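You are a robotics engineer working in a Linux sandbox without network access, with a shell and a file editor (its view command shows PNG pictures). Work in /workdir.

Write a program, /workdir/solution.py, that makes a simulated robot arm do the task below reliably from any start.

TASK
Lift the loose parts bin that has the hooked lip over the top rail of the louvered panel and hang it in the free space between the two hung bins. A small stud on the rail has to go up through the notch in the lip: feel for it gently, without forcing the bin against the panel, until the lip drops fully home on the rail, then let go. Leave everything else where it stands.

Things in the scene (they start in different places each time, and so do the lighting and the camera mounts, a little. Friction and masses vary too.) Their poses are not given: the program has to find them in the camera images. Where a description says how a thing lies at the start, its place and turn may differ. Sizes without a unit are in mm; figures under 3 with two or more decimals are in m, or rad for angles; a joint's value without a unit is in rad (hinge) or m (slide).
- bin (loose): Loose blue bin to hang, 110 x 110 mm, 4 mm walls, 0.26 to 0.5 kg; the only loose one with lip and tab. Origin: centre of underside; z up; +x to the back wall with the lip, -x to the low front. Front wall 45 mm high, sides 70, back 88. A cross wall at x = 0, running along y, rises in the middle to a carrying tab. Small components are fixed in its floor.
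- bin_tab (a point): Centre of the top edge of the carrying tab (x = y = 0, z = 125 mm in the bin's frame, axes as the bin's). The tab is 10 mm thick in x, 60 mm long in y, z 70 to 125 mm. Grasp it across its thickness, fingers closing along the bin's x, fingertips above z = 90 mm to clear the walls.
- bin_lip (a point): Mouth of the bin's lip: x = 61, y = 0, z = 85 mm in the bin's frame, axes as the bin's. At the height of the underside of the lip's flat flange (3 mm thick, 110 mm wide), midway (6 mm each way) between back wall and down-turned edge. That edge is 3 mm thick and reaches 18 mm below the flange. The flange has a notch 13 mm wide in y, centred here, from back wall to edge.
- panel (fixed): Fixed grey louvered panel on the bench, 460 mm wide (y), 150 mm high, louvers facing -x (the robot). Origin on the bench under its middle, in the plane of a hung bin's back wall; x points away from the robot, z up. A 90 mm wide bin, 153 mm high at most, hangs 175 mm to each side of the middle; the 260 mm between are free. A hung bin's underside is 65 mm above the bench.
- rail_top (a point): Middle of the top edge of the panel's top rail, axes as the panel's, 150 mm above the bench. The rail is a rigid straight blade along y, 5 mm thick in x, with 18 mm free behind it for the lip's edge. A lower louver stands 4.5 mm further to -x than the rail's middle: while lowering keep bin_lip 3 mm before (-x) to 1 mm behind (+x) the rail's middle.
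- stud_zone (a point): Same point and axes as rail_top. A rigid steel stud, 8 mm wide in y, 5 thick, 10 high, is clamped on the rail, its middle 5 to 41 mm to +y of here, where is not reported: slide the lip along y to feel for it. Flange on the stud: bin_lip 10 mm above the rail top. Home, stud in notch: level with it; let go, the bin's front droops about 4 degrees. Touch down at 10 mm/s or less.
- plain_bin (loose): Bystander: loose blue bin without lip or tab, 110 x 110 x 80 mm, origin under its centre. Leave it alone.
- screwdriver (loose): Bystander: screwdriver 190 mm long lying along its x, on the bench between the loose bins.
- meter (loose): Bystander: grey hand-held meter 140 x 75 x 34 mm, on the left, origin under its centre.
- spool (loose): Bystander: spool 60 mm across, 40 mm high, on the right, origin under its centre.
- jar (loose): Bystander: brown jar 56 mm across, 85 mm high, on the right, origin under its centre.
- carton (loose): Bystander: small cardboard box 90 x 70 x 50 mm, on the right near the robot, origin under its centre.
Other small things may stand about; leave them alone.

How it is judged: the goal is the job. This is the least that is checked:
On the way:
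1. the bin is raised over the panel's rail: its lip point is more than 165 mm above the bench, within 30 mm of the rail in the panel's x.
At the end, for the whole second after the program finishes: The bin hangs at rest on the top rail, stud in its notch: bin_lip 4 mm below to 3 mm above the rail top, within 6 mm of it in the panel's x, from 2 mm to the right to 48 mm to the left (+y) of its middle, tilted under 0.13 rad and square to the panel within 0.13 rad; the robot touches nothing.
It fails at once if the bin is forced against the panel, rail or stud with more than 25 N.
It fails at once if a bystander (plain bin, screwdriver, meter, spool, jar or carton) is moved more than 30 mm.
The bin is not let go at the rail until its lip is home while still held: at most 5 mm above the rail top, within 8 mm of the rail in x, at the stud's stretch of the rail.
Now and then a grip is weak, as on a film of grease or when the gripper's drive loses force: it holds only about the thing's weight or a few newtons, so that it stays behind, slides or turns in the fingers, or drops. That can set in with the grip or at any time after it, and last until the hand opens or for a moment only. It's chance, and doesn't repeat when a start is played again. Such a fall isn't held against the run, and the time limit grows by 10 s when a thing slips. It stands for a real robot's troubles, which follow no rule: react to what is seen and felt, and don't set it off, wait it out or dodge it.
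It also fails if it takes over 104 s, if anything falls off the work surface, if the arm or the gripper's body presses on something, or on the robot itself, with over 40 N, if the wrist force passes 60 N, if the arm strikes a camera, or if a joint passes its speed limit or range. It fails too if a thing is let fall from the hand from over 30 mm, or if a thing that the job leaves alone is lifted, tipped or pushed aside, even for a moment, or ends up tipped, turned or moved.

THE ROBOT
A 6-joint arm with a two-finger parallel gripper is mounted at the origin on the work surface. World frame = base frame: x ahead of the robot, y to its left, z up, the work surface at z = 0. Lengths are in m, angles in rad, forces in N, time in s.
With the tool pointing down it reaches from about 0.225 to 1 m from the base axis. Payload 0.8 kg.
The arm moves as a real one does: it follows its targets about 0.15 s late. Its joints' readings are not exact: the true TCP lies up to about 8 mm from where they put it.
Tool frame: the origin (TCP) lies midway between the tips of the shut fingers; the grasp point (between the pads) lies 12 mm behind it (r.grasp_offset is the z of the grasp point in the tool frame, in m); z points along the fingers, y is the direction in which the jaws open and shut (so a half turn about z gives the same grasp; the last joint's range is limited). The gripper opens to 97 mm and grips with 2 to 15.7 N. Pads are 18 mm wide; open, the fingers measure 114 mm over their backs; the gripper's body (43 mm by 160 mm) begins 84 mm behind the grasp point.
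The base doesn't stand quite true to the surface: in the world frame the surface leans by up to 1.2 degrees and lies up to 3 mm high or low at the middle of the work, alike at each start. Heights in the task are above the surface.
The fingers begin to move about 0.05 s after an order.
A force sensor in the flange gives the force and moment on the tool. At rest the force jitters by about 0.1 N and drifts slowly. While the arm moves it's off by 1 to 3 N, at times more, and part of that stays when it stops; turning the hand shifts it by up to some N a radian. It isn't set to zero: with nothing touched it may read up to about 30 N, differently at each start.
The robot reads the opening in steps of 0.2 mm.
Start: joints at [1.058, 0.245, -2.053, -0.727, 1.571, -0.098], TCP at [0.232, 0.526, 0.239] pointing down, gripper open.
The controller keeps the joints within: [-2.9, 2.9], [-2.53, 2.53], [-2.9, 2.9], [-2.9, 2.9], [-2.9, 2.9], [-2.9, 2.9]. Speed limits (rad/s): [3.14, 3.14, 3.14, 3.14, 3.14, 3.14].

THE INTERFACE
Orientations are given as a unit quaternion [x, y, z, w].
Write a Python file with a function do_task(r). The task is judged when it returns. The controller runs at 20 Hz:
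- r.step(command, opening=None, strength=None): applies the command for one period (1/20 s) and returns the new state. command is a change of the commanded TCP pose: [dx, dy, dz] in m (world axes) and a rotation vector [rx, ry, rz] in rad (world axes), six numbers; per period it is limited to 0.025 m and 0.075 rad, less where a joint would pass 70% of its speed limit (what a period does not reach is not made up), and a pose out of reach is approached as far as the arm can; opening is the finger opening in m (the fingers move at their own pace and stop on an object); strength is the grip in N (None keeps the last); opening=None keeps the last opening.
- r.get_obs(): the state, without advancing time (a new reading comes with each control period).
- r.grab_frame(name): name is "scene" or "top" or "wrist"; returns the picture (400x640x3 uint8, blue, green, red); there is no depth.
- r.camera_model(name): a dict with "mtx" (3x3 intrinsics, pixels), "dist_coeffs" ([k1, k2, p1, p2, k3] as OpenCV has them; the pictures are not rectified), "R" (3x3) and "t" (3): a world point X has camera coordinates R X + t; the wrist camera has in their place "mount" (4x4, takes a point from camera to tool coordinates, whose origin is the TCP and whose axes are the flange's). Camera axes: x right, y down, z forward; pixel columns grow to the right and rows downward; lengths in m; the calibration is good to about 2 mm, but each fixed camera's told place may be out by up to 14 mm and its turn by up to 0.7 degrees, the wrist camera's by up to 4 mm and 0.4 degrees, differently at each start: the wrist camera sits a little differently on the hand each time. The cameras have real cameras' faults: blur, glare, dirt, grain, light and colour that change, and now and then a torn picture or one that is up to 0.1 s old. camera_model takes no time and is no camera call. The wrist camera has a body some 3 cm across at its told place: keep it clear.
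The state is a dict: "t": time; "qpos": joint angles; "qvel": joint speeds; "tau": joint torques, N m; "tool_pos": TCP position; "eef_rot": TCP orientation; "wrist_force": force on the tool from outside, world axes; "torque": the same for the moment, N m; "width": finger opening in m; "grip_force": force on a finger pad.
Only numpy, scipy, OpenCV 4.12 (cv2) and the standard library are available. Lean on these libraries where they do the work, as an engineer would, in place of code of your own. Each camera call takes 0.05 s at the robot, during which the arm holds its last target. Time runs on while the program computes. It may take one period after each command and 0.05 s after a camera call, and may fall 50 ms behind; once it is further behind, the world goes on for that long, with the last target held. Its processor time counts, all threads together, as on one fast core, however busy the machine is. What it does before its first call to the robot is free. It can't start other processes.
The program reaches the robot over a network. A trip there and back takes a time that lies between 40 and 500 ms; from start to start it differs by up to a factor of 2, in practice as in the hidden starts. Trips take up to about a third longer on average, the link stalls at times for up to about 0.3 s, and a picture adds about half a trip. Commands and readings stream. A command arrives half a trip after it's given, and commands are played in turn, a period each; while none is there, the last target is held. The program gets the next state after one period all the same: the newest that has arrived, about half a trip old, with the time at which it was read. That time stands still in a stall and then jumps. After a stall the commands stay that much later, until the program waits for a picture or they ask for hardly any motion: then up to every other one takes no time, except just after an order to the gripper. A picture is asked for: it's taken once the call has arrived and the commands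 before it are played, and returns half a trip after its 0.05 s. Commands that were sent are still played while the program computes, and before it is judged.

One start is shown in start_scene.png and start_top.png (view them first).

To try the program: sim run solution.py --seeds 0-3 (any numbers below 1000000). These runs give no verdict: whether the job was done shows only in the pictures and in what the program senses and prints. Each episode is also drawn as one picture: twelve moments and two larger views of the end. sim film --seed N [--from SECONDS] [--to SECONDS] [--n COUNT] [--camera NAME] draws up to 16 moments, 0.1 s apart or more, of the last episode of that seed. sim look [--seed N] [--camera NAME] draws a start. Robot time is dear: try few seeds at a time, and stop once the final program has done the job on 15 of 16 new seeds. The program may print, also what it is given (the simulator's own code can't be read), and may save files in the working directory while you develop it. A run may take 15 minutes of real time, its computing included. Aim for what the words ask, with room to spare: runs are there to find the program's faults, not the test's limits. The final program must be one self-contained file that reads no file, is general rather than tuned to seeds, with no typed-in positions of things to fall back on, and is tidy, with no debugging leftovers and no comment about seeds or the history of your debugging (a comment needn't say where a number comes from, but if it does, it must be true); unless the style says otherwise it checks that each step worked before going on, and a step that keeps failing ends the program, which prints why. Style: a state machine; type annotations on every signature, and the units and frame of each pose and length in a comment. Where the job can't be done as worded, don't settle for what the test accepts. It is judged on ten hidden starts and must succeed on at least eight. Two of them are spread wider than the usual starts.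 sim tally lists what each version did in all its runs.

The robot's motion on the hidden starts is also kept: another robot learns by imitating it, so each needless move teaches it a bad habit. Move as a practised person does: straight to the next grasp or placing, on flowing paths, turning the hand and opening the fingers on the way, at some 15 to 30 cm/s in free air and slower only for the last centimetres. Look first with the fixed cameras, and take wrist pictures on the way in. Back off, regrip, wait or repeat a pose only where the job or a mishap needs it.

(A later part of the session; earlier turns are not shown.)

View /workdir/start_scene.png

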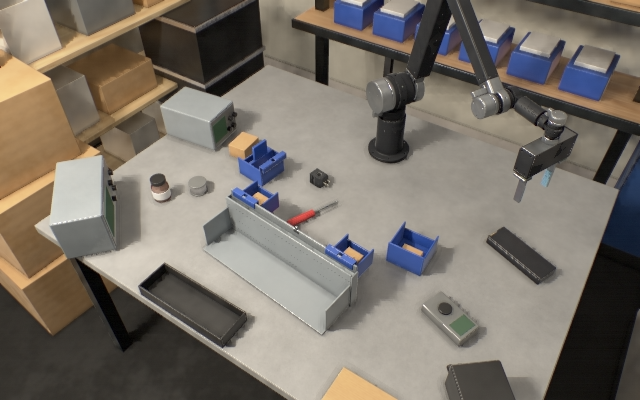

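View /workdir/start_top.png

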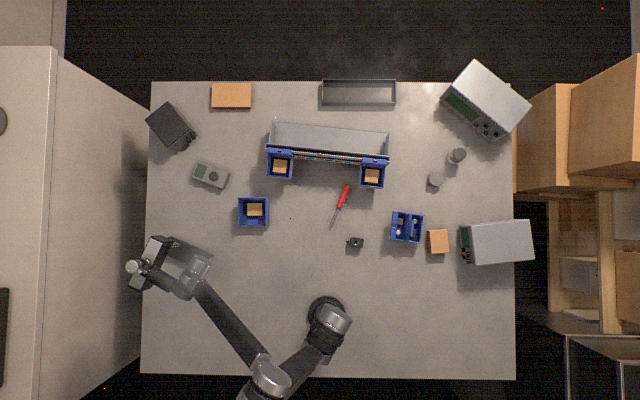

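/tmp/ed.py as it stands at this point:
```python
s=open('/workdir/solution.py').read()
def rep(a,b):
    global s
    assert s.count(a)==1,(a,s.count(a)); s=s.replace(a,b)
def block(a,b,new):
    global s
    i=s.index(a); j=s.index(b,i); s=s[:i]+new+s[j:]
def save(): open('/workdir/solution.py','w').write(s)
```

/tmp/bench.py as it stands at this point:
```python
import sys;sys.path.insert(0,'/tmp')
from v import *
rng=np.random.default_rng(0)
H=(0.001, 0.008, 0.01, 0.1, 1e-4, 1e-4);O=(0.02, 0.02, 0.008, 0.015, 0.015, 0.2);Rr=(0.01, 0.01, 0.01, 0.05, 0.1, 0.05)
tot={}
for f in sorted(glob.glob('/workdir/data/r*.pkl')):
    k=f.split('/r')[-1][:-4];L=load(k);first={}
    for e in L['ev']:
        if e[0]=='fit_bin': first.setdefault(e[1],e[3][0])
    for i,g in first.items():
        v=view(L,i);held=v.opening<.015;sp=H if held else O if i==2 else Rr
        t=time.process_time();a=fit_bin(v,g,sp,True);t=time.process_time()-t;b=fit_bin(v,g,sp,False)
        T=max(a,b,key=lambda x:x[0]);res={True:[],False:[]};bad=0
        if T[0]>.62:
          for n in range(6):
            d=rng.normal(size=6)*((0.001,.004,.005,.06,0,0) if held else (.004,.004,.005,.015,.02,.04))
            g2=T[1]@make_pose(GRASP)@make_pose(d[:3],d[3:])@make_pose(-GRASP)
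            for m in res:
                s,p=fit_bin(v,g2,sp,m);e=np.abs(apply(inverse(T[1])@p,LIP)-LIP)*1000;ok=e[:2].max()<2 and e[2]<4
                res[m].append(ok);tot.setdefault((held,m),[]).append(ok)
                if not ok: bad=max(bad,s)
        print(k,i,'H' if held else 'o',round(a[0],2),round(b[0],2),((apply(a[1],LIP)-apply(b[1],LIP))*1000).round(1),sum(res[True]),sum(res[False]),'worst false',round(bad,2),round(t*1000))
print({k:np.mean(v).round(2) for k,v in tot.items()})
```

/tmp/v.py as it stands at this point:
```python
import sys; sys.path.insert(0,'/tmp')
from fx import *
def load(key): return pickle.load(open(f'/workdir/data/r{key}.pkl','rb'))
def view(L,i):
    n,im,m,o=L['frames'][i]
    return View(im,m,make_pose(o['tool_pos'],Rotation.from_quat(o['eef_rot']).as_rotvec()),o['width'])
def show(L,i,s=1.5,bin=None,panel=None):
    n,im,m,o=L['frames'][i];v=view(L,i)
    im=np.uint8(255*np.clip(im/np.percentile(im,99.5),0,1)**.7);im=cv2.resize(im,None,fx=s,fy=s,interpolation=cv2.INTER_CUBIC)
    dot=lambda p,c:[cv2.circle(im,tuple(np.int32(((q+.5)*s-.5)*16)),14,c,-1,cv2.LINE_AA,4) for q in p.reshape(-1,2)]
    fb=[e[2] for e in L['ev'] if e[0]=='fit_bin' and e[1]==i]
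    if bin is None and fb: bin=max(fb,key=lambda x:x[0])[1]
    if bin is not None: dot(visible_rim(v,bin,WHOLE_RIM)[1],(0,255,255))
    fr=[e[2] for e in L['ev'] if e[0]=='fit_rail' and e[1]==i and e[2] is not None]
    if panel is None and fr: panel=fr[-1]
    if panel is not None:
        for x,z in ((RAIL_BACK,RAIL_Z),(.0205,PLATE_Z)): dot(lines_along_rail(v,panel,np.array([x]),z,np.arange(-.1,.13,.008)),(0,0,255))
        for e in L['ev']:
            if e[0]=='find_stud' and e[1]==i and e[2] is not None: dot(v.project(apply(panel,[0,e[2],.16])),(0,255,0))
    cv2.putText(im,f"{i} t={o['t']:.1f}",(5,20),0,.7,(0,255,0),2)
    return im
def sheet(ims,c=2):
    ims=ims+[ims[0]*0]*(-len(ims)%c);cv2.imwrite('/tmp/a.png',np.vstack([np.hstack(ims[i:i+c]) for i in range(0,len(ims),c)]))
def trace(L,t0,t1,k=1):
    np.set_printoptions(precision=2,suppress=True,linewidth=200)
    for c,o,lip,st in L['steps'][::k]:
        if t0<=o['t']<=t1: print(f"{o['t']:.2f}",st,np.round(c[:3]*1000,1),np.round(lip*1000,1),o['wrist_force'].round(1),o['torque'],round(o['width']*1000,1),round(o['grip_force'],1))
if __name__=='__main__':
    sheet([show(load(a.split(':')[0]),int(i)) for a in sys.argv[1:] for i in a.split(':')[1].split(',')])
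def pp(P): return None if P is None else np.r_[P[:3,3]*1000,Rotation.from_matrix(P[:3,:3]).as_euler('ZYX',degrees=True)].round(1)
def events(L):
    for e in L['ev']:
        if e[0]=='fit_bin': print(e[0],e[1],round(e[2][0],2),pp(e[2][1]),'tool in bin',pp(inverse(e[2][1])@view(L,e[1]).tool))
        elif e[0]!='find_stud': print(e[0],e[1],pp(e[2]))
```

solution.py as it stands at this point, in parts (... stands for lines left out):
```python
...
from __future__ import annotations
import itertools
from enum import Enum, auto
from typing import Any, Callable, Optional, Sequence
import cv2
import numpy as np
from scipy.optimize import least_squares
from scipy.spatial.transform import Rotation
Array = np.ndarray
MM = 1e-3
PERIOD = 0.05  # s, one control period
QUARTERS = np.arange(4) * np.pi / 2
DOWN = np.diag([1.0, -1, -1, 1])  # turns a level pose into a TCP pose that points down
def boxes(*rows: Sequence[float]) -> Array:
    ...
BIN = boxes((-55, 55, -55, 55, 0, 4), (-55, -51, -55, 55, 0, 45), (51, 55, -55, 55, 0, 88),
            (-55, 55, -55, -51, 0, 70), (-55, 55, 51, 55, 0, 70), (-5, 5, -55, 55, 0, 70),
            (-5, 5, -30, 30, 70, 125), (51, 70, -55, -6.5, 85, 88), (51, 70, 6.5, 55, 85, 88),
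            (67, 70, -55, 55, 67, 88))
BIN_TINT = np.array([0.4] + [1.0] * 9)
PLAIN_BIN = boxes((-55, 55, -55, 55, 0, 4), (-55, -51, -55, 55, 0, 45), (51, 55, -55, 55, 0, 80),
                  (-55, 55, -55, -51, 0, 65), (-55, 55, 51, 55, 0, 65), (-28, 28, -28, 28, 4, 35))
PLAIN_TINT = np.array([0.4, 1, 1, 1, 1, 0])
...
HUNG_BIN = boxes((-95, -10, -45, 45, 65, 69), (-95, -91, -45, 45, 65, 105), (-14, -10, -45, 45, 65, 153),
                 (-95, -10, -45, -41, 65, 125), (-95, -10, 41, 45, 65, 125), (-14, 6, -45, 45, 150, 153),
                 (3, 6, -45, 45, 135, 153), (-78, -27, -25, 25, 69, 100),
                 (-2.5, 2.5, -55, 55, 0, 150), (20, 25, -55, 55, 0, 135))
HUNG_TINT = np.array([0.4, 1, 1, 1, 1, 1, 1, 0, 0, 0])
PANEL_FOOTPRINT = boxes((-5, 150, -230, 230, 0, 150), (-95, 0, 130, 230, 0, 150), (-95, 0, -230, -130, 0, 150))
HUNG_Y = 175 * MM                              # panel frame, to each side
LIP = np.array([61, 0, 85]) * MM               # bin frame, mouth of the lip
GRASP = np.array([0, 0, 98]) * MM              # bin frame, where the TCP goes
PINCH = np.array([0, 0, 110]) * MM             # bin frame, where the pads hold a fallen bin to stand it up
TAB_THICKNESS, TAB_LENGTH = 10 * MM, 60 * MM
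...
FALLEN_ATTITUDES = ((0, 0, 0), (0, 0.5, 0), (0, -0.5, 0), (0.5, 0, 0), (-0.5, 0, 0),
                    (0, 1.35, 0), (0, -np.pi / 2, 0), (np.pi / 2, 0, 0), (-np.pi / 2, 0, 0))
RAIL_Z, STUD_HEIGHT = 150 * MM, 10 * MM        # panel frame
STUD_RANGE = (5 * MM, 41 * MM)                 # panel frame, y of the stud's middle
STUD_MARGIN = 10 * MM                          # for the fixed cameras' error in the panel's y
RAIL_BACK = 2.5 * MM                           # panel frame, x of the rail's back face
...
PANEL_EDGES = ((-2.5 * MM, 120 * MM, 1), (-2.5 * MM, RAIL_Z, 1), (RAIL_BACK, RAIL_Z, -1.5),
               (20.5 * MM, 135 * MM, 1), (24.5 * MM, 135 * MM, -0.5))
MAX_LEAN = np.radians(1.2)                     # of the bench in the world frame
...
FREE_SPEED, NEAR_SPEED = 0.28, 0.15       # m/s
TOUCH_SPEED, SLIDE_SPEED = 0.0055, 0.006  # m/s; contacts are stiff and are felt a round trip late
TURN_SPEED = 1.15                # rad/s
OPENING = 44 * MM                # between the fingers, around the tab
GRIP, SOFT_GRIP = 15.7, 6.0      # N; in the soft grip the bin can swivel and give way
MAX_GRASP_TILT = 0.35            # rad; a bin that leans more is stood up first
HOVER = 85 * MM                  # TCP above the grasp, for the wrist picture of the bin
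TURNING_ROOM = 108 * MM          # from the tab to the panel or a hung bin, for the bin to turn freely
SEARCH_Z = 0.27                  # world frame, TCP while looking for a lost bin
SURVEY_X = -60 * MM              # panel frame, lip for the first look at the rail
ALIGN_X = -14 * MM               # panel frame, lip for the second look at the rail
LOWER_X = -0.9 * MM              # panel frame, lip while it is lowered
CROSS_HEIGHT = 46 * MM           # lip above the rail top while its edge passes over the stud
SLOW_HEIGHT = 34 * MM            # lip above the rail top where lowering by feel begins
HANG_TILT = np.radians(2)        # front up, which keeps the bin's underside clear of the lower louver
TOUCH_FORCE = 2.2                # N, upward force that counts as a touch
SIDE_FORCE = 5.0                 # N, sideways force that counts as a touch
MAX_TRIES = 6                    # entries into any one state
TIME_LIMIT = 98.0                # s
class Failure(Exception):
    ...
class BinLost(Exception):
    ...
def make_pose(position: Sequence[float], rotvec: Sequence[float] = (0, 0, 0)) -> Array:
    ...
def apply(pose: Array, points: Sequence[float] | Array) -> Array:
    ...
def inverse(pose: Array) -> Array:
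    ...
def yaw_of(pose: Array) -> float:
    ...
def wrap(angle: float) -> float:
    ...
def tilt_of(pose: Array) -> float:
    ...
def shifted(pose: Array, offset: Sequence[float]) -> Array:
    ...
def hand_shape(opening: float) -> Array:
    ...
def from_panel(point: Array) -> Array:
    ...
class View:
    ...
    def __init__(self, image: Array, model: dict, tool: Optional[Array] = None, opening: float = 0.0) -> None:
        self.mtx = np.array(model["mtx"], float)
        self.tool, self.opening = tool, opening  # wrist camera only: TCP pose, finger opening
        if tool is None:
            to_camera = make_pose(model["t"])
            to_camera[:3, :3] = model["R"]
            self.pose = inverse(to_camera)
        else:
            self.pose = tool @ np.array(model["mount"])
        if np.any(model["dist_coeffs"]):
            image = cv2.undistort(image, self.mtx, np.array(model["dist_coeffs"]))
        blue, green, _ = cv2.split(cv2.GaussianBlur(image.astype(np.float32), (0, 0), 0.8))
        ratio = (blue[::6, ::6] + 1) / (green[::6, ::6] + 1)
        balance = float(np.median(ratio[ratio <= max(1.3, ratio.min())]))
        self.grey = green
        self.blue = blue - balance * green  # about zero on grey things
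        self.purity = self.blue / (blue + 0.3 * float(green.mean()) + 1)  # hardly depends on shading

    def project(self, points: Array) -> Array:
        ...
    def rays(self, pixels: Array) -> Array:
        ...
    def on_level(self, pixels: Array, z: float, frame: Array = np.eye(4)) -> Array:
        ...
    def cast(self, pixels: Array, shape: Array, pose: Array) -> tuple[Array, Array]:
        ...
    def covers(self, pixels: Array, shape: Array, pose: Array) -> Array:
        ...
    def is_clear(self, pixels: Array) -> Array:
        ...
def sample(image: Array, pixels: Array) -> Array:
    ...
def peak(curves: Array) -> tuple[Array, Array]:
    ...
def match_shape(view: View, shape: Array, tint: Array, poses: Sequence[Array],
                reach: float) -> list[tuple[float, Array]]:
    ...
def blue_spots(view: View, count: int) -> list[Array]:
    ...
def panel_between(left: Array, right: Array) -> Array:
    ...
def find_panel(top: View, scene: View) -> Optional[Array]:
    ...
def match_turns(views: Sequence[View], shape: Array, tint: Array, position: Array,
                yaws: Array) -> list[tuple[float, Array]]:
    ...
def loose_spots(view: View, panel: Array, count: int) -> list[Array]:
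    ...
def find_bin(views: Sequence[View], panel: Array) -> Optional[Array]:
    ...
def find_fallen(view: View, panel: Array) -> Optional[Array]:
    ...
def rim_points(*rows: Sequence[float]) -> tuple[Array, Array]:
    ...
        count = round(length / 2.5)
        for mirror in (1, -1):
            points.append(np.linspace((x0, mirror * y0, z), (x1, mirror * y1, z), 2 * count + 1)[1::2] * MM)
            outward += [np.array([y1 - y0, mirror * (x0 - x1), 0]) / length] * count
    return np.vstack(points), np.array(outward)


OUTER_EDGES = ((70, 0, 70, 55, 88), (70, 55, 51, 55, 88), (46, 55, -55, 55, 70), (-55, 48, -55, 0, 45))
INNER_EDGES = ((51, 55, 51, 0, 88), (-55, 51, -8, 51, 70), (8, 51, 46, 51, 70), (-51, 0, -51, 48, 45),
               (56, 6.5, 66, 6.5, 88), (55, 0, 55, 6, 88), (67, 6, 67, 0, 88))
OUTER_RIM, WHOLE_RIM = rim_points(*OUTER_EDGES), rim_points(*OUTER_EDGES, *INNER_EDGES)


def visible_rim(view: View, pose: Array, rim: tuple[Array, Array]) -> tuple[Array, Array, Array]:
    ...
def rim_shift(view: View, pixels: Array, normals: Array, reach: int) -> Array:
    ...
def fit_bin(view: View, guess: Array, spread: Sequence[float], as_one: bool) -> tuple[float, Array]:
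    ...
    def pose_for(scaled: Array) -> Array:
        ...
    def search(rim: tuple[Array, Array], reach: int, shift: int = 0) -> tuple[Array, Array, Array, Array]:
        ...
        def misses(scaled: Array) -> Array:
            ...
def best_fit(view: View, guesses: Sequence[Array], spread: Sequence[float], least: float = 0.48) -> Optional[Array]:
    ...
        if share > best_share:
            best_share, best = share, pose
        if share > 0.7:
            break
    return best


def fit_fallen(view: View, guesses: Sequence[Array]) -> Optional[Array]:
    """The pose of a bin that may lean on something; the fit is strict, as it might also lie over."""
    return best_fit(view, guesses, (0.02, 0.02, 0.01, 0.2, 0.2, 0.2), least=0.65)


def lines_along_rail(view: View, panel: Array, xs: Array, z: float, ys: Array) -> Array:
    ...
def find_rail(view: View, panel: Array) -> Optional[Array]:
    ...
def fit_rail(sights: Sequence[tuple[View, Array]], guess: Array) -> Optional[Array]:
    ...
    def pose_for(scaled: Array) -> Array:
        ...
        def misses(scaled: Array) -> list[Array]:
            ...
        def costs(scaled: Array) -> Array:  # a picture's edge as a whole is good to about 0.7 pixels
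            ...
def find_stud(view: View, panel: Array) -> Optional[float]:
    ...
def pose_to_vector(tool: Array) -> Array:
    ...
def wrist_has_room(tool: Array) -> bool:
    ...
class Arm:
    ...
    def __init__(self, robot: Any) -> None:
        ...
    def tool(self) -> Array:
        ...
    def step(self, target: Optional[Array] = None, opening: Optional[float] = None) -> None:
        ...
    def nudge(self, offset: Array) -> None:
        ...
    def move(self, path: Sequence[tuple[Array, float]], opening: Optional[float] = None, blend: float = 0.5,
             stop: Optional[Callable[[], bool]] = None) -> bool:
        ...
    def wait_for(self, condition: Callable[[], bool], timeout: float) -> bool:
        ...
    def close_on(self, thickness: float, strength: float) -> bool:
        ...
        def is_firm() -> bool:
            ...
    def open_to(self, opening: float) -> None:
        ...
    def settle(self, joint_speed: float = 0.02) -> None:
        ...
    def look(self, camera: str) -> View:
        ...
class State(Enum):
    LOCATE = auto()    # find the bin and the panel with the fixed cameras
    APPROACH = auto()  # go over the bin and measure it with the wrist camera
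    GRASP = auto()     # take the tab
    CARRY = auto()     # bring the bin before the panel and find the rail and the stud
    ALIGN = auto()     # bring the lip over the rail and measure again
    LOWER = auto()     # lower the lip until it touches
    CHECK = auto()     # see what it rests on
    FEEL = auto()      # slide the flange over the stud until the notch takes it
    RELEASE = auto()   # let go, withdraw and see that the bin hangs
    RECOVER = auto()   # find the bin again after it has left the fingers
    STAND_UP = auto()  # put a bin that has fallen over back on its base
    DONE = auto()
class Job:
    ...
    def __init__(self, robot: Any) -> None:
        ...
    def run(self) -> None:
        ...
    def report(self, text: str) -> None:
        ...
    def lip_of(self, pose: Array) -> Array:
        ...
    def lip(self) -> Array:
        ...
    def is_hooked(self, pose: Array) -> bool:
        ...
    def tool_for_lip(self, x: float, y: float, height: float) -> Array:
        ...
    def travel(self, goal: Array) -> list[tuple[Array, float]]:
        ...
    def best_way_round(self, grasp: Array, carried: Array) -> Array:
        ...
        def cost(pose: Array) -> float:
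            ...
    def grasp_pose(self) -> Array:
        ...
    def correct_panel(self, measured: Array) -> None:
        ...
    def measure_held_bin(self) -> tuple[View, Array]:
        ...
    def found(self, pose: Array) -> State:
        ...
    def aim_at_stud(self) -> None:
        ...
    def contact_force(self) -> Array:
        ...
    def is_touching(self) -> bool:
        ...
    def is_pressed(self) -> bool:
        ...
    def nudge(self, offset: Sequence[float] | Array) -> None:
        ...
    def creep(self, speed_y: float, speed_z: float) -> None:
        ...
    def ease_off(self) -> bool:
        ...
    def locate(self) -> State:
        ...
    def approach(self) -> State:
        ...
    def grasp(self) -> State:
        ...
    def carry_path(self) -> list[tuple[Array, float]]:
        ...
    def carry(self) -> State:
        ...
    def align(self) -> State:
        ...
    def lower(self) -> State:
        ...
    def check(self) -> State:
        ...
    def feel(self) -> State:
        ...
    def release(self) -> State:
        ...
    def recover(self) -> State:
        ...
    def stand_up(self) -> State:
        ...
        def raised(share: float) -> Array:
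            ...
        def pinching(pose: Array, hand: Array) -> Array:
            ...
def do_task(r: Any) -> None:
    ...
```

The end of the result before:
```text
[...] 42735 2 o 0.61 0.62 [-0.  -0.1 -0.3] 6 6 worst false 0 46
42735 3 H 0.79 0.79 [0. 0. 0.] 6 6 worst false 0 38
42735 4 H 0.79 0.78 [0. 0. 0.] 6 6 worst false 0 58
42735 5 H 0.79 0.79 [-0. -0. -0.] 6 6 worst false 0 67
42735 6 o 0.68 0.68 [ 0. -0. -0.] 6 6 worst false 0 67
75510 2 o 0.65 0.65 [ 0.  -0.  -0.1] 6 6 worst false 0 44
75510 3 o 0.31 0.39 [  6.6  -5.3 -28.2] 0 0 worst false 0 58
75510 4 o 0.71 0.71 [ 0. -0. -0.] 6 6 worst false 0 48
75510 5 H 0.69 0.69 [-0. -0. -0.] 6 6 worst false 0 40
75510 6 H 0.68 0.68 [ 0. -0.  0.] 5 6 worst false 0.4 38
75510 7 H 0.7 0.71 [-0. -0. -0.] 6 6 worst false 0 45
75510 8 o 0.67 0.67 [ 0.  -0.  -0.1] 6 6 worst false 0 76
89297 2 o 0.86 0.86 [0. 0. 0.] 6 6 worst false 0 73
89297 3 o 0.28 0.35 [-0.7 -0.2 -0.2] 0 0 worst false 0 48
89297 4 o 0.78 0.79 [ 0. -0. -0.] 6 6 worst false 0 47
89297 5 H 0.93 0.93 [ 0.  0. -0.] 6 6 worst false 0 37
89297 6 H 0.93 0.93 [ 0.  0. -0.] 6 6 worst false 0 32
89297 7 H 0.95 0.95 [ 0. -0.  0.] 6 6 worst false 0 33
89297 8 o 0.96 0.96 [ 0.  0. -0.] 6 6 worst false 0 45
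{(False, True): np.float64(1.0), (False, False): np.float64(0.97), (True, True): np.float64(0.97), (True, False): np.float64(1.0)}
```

```bash
cd /workdir && python3 -c "
import sys;sys.path.insert(0,'/tmp')
from v import *
ims=[]
for k,i in ((349523,3),(349523,7),(140946,3),(114351,2),(134328,3),(307473,4)):
    L=load(k);v=view(L,i);im=L['frames'][i][1]
    f=cv2.GaussianBlur(im.astype(np.float32),(0,0),.8);B,G,R=cv2.split(f)
    n=lambda x:cv2.cvtColor(np.uint8(np.clip(x/np.percentile(x,99.5)*255,0,255)),cv2.COLOR_GRAY2BGR)
    c=lambda x:x[90:400,110:540]
    ims+=[c(im),c(n(v.blue)),c(n(v.purity)),c(n(B))]
sheet(ims,4)
"
```

View /tmp/a.png

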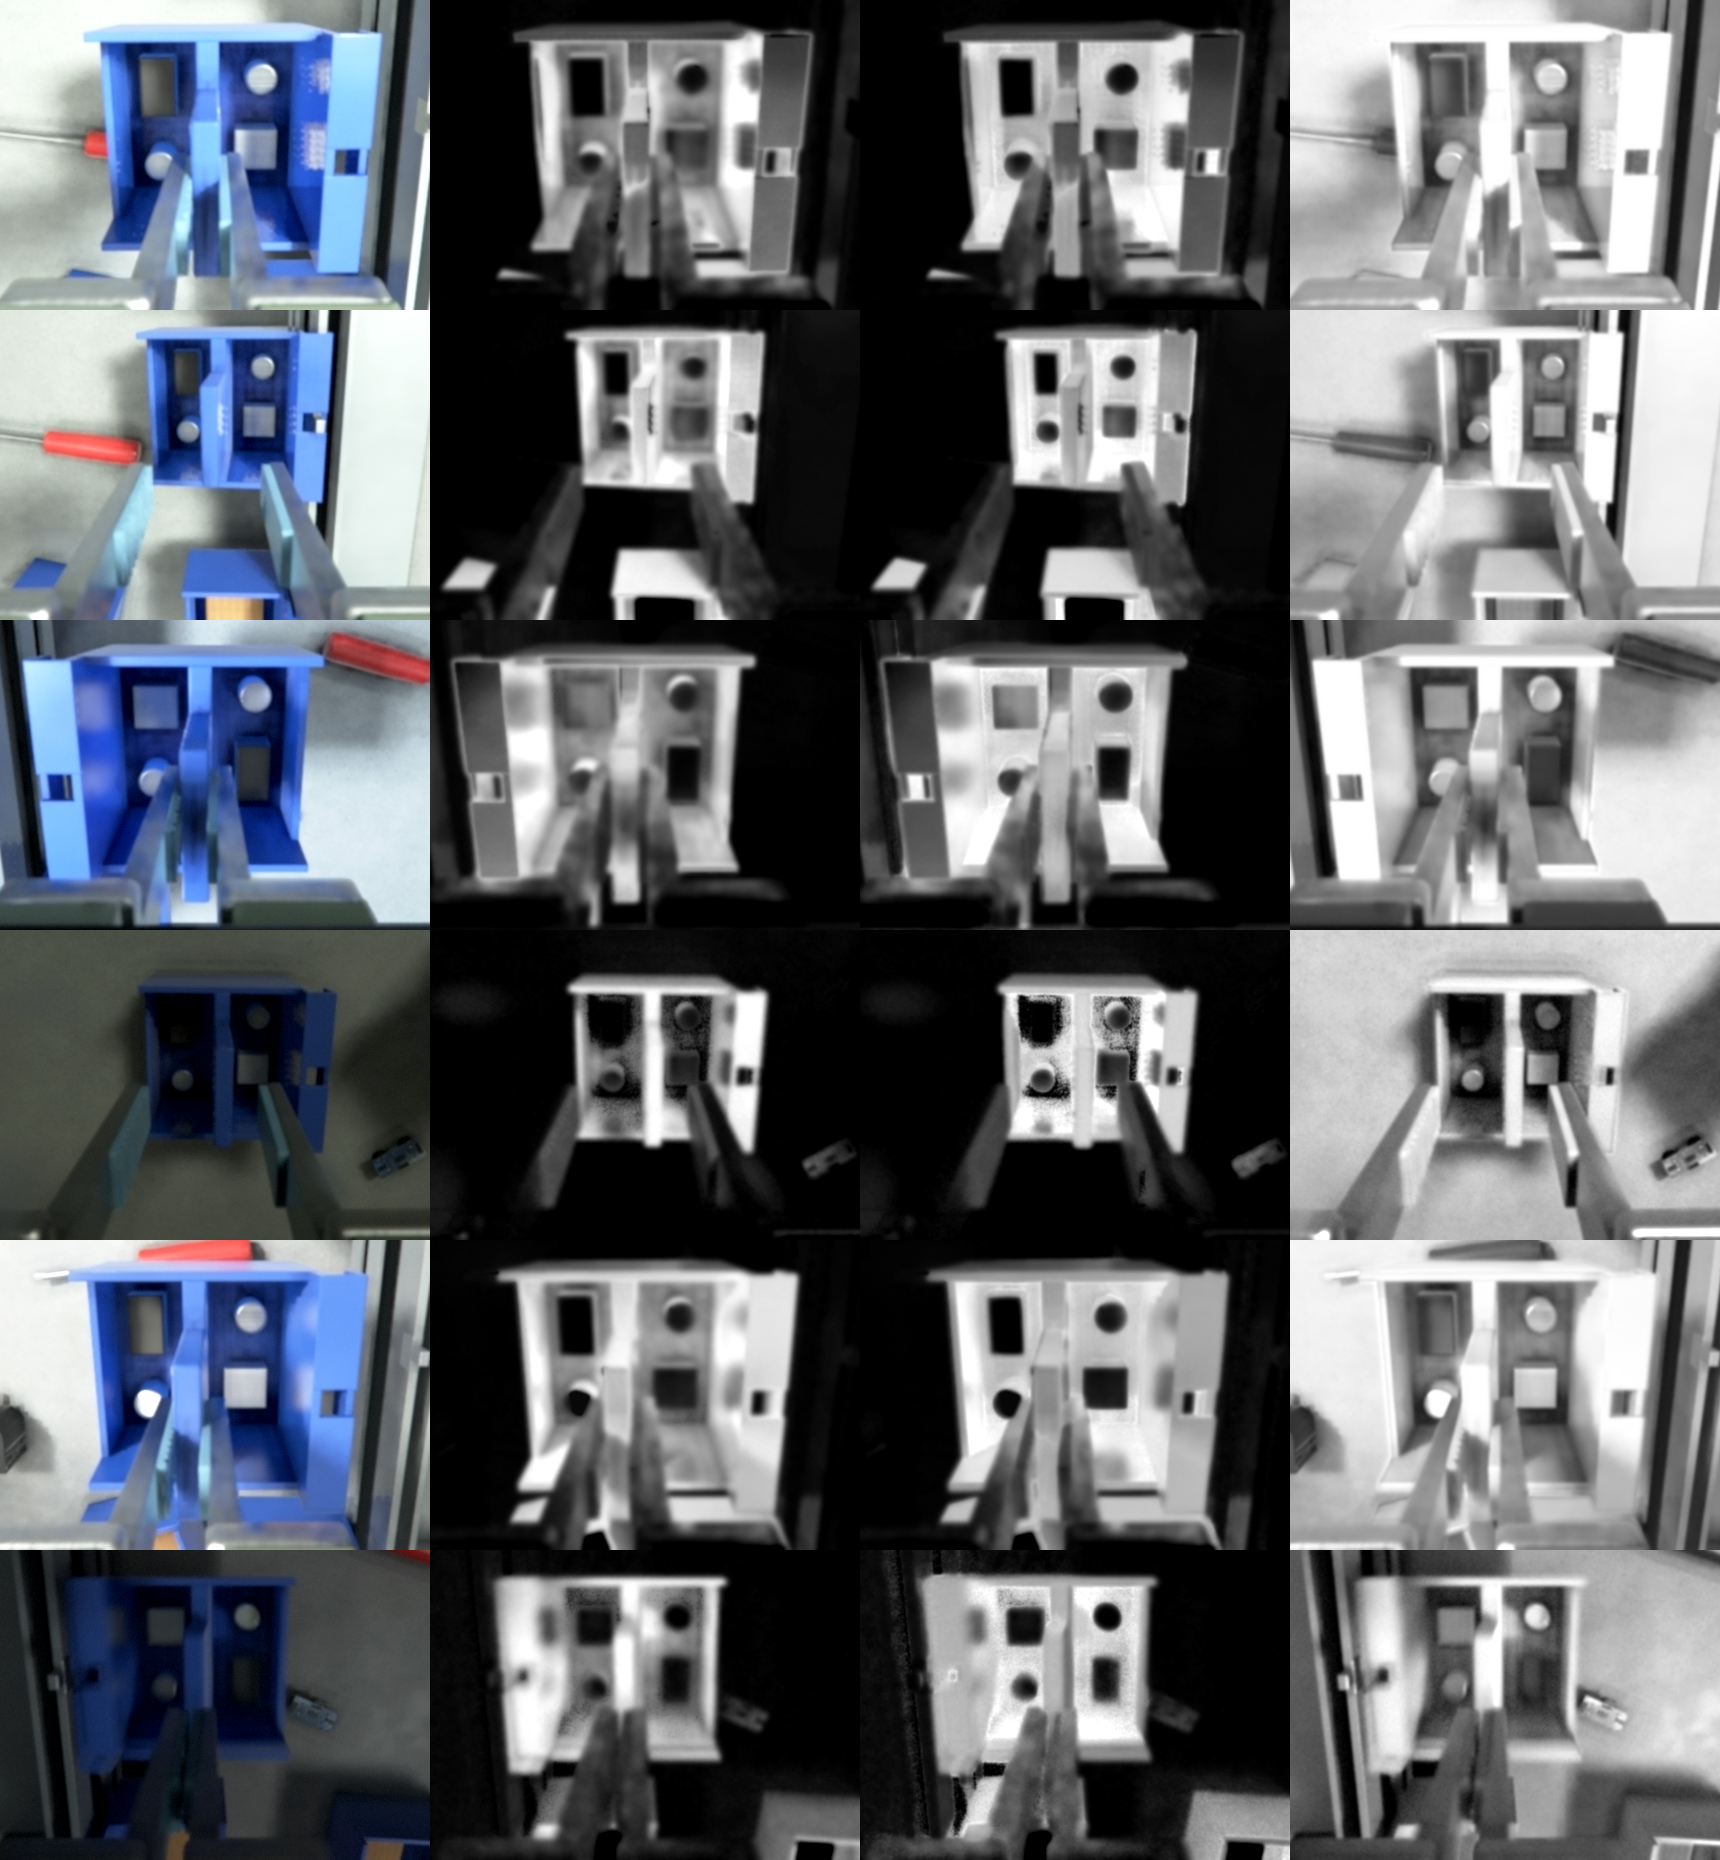

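```bash
cd /workdir && cp /tmp/sol_v15.py solution.py && cat > /tmp/e1.py <<'EOF'
import sys;sys.path.insert(0,'/tmp')
from ed import *
rep('''        blue, green, _ = cv2.split(cv2.GaussianBlur(image.astype(np.float32), (0, 0), 0.8))
        ratio = (blue[::6, ::6] + 1) / (green[::6, ::6] + 1)
        balance = float(np.median(ratio[ratio <= max(1.3, ratio.min())]))
        self.grey = green
        self.blue = blue - balance * green  # about zero on grey things
''','''        blue, green, red = cv2.split(cv2.GaussianBlur(image.astype(np.float32), (0, 0), 0.8))

        def blue_beyond(other: Array) -> Array:
            """How much the blue channel exceeds another; about zero on grey things."""
            ratio = (blue[::6, ::6] + 1) / (other[::6, ::6] + 1)
            return blue - float(np.median(ratio[ratio <= max(1.3, ratio.min())])) * other

        self.grey = green
        self.blue = blue_beyond(green)
        self.cool = np.maximum(blue_beyond(red), 0)  # still shows blue things that are overexposed
''')
block('OUTER_EDGES = (','def fit_fallen(','''RIM, RIM_OUTWARD = rim_points(
    (70, 0, 70, 55, 88), (70, 55, 51, 55, 88), (46, 55, -55, 55, 70), (-55, 48, -55, 0, 45),    # outer edges
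    (51, 55, 51, 0, 88), (-55, 51, -8, 51, 70), (8, 51, 46, 51, 70), (-51, 0, -51, 48, 45),     # inner edges
    (56, 6.5, 66, 6.5, 88), (55, 0, 55, 6, 88), (67, 6, 67, 0, 88),                             # the notch
    (5, 33, 5, 50, 70), (-5, 50, -5, 33, 70))                                                   # the cross wall


class Rim:
    """The points of the bin's rim that show in a wrist picture, if the bin has a given pose."""

    def __init__(self, view: View, pose: Array) -> None:
        pixels = view.project(apply(pose, RIM))
        along = view.project(apply(pose, RIM + MM * np.cross(RIM_OUTWARD, (0, 0, 1)))) - pixels
        normals = along[:, ::-1] * (1, -1) / np.linalg.norm(along, axis=1, keepdims=True)
        box, top = view.cast(view.project(apply(pose, RIM - 0.5 * MM * RIM_OUTWARD)), BIN, pose)
        keep = top & (box >= 0) & (np.abs(BIN[box, 2, 1] - RIM[:, 2]) < MM) & view.is_clear(pixels)
        self.view, self.points = view, RIM[keep]                  # points: bin frame
        self.pixels, self.normals = pixels[keep], normals[keep]  # normals: outward in the picture
        self.against_bin = view.covers(self.pixels + 3 * self.normals, BIN, pose)

    def levels(self, pixels: Array) -> Array:
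        """Values at pixels [point, n] that fall across the rim: brightness against the bin itself, else colour."""
        return np.where(self.against_bin[:, None], sample(self.view.grey, pixels), sample(self.view.cool, pixels))

    def shift_onto_edges(self, reach: int) -> None:
        """Shift the pixels as one, by up to `reach` each way, to where most of them lie on an edge."""
        steps = np.arange(-reach, reach + 1, 2.0)
        shifts = np.stack(np.meshgrid(steps, steps), axis=-1).reshape(-1, 2)
        inside, outside = (self.levels((self.pixels + side * self.normals)[:, None] + shifts) for side in (-1.5, 1.5))
        falls = inside - outside
        self.pixels = self.pixels + shifts[np.tanh(falls / (np.percentile(falls, 97) / 2 + 0.5)).sum(axis=0).argmax()]

    def edge_offsets(self, reach: int) -> Array:
        """For each point, how many pixels further out the picture has its edge; inf if not within reach."""
        offsets = np.arange(-reach - 1, reach + 2)
        profiles = self.levels(self.pixels[:, None] + offsets[:, None] * self.normals[:, None])
        index, fall = peak(profiles[:, :-2] - profiles[:, 2:])
        return np.where(fall > max(0.2 * np.percentile(fall, 75), 0.5), index - reach, np.inf)


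def fit_bin(view: View, guess: Array, spread: Sequence[float]) -> tuple[float, Array]:
    """Fit the bin's rim to a wrist picture. Returns the share of the rim that fits, and the pose.

    `spread` is how far off the guess may be, in the bin's axes: x, y, z (m) and three turns (rad).
    """
    pivot = guess @ make_pose(GRASP)
    change = np.zeros(6)

    def pose_for(scaled: Array) -> Array:
        return pivot @ make_pose(*np.split(scaled * spread, 2)) @ make_pose(-GRASP)

    for shift, reach, loss in ((24, 12, "soft_l1"), (12, 7, "soft_l1"), (0, 5, "soft_l1"), (0, 3, "cauchy")):  # pixels
        rim = Rim(view, pose_for(change))
        if len(rim.points) < 60:
            return 0.0, guess
        rim.shift_onto_edges(shift)
        offsets = rim.edge_offsets(reach)
        found = np.isfinite(offsets)

        def misses(scaled: Array) -> Array:
            moved = np.sum((view.project(apply(pose_for(scaled), rim.points)) - rim.pixels) * rim.normals, axis=1)
            return np.r_[(moved - offsets)[found], 2.5 * scaled]

        change = least_squares(misses, change, loss=loss, f_scale=0.7, max_nfev=10).x
    pose = pose_for(change)
    return float(np.mean(np.abs(Rim(view, pose).edge_offsets(4)) < 1.5)), pose


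def best_fit(view: View, guesses: Sequence[Array], spread: Sequence[float], least: float = 0.48) -> Optional[Array]:
    """The bin's pose from the first guess that fits well, else from the best with a share above `least`."""
    best_share, best = least, None
    for guess in guesses:
        share, pose = fit_bin(view, guess, spread)
        if share > best_share:
            best_share, best = share, pose
        if share > 0.7:
            break
    return best


''')
save()
EOF
python3 /tmp/e1.py
sed -i 's/dot(visible_rim(v,bin,WHOLE_RIM)\[1\],(0,255,255))/dot(Rim(v,bin).pixels,(0,255,255))/' /tmp/v.py
cat > /tmp/bench.py <<'EOF'
import sys;sys.path.insert(0,'/tmp')
from v import *
rng=np.random.default_rng(0)
H=(0.001, 0.008, 0.01, 0.1, 1e-4, 1e-4);O=(0.02, 0.02, 0.008, 0.015, 0.015, 0.2);Rr=(0.01, 0.01, 0.01, 0.05, 0.1, 0.05)
tot={}
for f in sorted(glob.glob('/workdir/data/r*.pkl')):
    k=f.split('/r')[-1][:-4];L=load(k);first={};old={}
    for e in L['ev']:
        if e[0]=='fit_bin':
            first.setdefault(e[1],e[3][0])
            if e[1] not in old or e[2][0]>old[e[1]][0]: old[e[1]]=e[2]
    for i,g in first.items():
        v=view(L,i);held=v.opening<.015;sp=H if held else O if i==2 else Rr
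        t=time.process_time();T=fit_bin(v,g,sp);t=time.process_time()-t
        res=[];bad=0
        if T[0]>.55:
          for n in range(6):
            d=rng.normal(size=6)*((0.001,.004,.005,.06,0,0) if held else (.004,.004,.005,.015,.02,.04))
            g2=T[1]@make_pose(GRASP)@make_pose(d[:3],d[3:])@make_pose(-GRASP)
            s,p=fit_bin(v,g2,sp);e=np.abs(apply(inverse(T[1])@p,LIP)-LIP)*1000;ok=e[:2].max()<2 and e[2]<4
            res.append(ok);tot.setdefault(held,[]).append(ok)
            if not ok: bad=max(bad,s)
        print(k,i,'H' if held else 'o',round(T[0],2),'old',round(old[i][0],2),((apply(inverse(old[i][1])@T[1],LIP)-LIP)*1000).round(1),sum(res),'false',round(bad,2),round(t*1000))
print({k:np.mean(v).round(2) for k,v in tot.items()})
EOF
python3 /tmp/bench.py
```

```text
114351 2 o 0.72 old 0.57 [  3.9  -8.  -22.9] 6 false 0 78
114351 3 H 0.6 old 0.78 [0.4 3.7 0.6] 0 false 0.6 54
114351 4 H 0.6 old 0.78 [-0.1  0.   0.3] 6 false 0 54
114351 5 H 0.72 old 0.86 [ 0.1 -0.2 -0.1] 6 false 0 47
114351 6 o 0.39 old 0.59 [  4.8   2.8 -20.3] 0 false 0 73
114351 7 o 0.41 old 0.57 [ -1.3   0.7 -13.8] 0 false 0 64
114351 8 o 0.4 old 0.59 [-4.2  1.3 -5. ] 0 false 0 59
114351 9 o 0.42 old 0.62 [ -3.    1.4 -10.9] 0 false 0 51
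114351 10 o 0.41 old 0.58 [ -1.4  14.7 -25.8] 0 false 0 61
114351 11 o 0.42 old 0.6 [ -1.3  14.2 -26.1] 0 false 0 55
114351 12 o 0.42 old 0.59 [ -1.4  13.9 -26.7] 0 false 0 67
120257 2 o 0.86 old 0.87 [ 0.3  0.3 -1.2] 6 false 0 55
120257 3 H 0.75 old 0.86 [ 0.4 -0.2 -0.1] 6 false 0 62
120257 4 H 0.75 old 0.87 [0.  3.5 0.2] 6 false 0 53
120257 5 H 0.74 old 0.87 [-0.1  3.5 -0.3] 4 false 0.78 51
120257 6 o 0.79 old 0.76 [ 0.1 -0.4 -0.6] 6 false 0 47
134328 2 o 0.8 old 0.99 [-0.1 -0.5 -0.9] 6 false 0 64
134328 3 H 0.74 old 0.87 [ 1.8 -0.5 -5.7] 6 false 0 46
134328 4 H 0.64 old 0.93 [-1.9  4.8  5.9] 6 false 0 83
134328 5 H 0.72 old 0.97 [ 0.5 -0.4 -1.6] 6 false 0 43
134328 6 o 0.71 old 0.98 [ 0.2 -0.3 -0.2] 6 false 0 52
140946 2 o 0.85 old 0.8 [-0.6  1.  -1.2] 6 false 0 50
140946 3 H 0.68 old 0.69 [ 0.   1.3 -1.6] 6 false 0 74
140946 4 H 0.82 old 0.72 [ 0.1  1.  -0.5] 6 false 0 66
140946 5 H 0.69 old 0.71 [-0.4  0.8 -1.7] 6 false 0 88
140946 6 o 0.69 old 0.77 [ 0.1  0.8 -1.4] 6 false 0 83
160067 2 o 0.71 old 0.89 [ 0.5 -0.8 -0.7] 6 false 0 71
160067 3 H 0.75 old 0.79 [ 0.3 -0.1 -0.1] 6 false 0 86
160067 4 H 0.71 old 0.8 [-0.1  0.4  0.1] 6 false 0 69
160067 5 H 0.68 old 0.84 [-0.1 -0.2 -0.2] 6 false 0 78
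160067 6 o 0.77 old 0.88 [-0.2  0.2  1.6] 6 false 0 94
185532 2 o 0.94 old 1.0 [-0.5  0.4 -0.5] 6 false 0 75
185532 3 H 0.77 old 0.94 [ 0.3  0.3 -0.3] 6 false 0 48
185532 4 H 0.77 old 0.93 [ 0.1  0.1 -0.4] 5 false 0.54 46
185532 5 H 0.74 old 0.97 [ 0.6  0.3 -1.8] 4 false 0.52 74
185532 6 o 0.78 old 0.98 [-0.1  0.1  0.4] 6 false 0 68
197195 2 o 0.94 old 1.0 [ 0.5  0.5 -1.7] 6 false 0 85
197195 3 H 0.71 old 0.93 [-0.  -0.7 -0.7] 6 false 0 93
197195 4 H 0.71 old 0.96 [-0.1 -0.4 -0. ] 6 false 0 48
197195 5 H 0.63 old 0.97 [ 0.7 -0.4 -2.2] 6 false 0 82
197195 6 o 0.74 old 1.0 [ 0.1 -0.6 -0.2] 6 false 0 80
200219 2 o 0.73 old 1.0 [ 0.7 -0.7 -1. ] 6 false 0 45
200219 3 H 0.73 old 0.93 [0.4 4.1 0.2] 6 false 0 44
200219 4 H 0.68 old 0.93 [0.2 4.  0.1] 6 false 0 68
200219 5 H 0.64 old 0.95 [ 0.3  3.9 -0.8] 6 false 0 91
200219 6 o 0.76 old 0.96 [ 0.1 -0.3 -1.3] 6 false 0 77
20026 2 o 0.87 old 1.0 [ 0.1  0.1 -2.9] 6 false 0 79
20026 3 H 0.82 old 0.89 [ 0.3  0.3 -0.8] 6 false 0 56
20026 4 H 0.79 old 0.95 [-0.4  0.8  0.3] 6 false 0 66
20026 5 H 0.74 old 0.97 [ 0.   0.5 -1.3] 6 false 0 69
20026 6 o 0.74 old 0.98 [ 0.4  0.4 -1.6] 6 false 0 46
272685 2 o 0.88 old 0.93 [-0.6 -0.   0.4] 6 false 0 47
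272685 3 H 0.78 old 0.93 [ 0.2 -0.5 -0. ] 6 false 0 48
272685 4 H 0.77 old 0.9 [ 0.  -0.1 -0. ] 6 false 0 61
272685 5 H 0.57 old 0.84 [-0.  -0.2  0.1] 6 false 0 59
272685 6 o 0.73 old 0.96 [ 0.3 -0.3 -0.7] 6 false 0 67
307473 2 o 0.87 old 0.83 [-0.3 -0.9 -0.4] 6 false 0 59
307473 3 H 0.86 old 0.79 [ 0.3  0.5 -0.5] 6 false 0 56
307473 4 H 0.48 old 0.76 [ 7.7  0.3 39.5] 0 false 0 67
307473 6 o 0.92 old 0.85 [-0.3  0.2 -1. ] 6 false 0 63
307473 7 H 0.86 old 0.84 [ 0.2  0.1 -0.4] 6 false 0 45
307473 8 H 0.87 old 0.8 [-0.   0.4 -0.3] 6 false 0 41
307473 9 H 0.83 old 0.81 [-0.   0.7 -0.5] 6 false 0 49
307473 10 o 0.85 old 0.84 [ 0.2  0.5 -1.5] 6 false 0 52
349523 2 o 0.91 old 0.81 [ 0.8 -0.6 -0.7] 6 false 0 44
349523 3 H 0.73 old 0.61 [ 0.4  2.8 -1.4] 6 false 0 46
349523 4 H 0.72 old 0.61 [ 0.2  2.9 -1.2] 6 false 0 45
349523 5 H 0.72 old 0.61 [ 0.2  2.8 -1.3] 5 false 0.43 54
349523 6 H 0.75 old 0.59 [ 0.1  2.8 -1.3] 6 false 0 51
349523 7 o 0.76 old 0.72 [ 0.2 -1.1 -1.8] 6 false 0 85
41229 2 o 0.76 old 0.85 [-0.4  1.1 -2.6] 6 false 0 57
41229 3 H 0.75 old 0.76 [ 0.2  0.8 -0.7] 6 false 0 53
41229 4 H 0.78 old 0.82 [ 0.2  0.3 -0.1] 6 false 0 79
41229 5 H 0.66 old 0.77 [-0.5  0.8 -2.1] 6 false 0 87
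41229 6 o 0.78 old 0.84 [0.1 0.2 0.3] 6 false 0 70
42735 2 o 0.79 old 0.83 [ 0.8 -0.3 -1.1] 6 false 0 89
42735 3 H 0.74 old 0.95 [ 0.3 -0.6  0.1] 6 false 0 48
42735 4 H 0.76 old 0.95 [0.  0.  0.2] 6 false 0 46
42735 5 H 0.75 old 0.95 [ 0.4 -0.2 -1.1] 6 false 0 50
42735 6 o 0.75 old 0.98 [ 0.  -0.4 -0.3] 6 false 0 56
75510 2 o 0.81 old 0.83 [ 0.9 -0.1 -1.3] 6 false 0 81
75510 3 o 0.62 old 0.55 [ 24.5  -8.9 -32.8] 6 false 0 98
75510 4 o 0.92 old 0.85 [ 0.2  0.3 -0.8] 6 false 0 83
75510 5 H 0.76 old 0.82 [ 0.3  0.2 -0.1] 6 false 0 54
75510 6 H 0.77 old 0.81 [ 0.   0.2 -0.2] 5 false 0.42 45
75510 7 H 0.76 old 0.82 [-0.2  0.4 -0.4] 6 false 0 51
75510 8 o 0.91 old 0.83 [-0.   0.1 -0.1] 6 false 0 47
89297 2 o 0.86 old 0.93 [ 0.4  0.2 -2.3] 5 false 0.38 64
89297 3 o 0.29 old 0.51 [-25.6   0.   -0.2] 0 false 0 81
89297 4 o 1.0 old 0.9 [ 0.8 -0.1 -1.8] 6 false 0 87
89297 5 H 0.76 old 0.95 [0.4 0.2 0.2] 6 false 0 75
89297 6 H 0.79 old 0.95 [0.1 0.1 0. ] 6 false 0 67
89297 7 H 0.79 old 0.96 [ 0.1  0.3 -0.1] 4 false 0.49 65
89297 8 o 0.8 old 0.97 [ 0.6  0.8 -2.1] 6 false 0 71
{False: np.float64(1.0), True: np.float64(0.95)}
```

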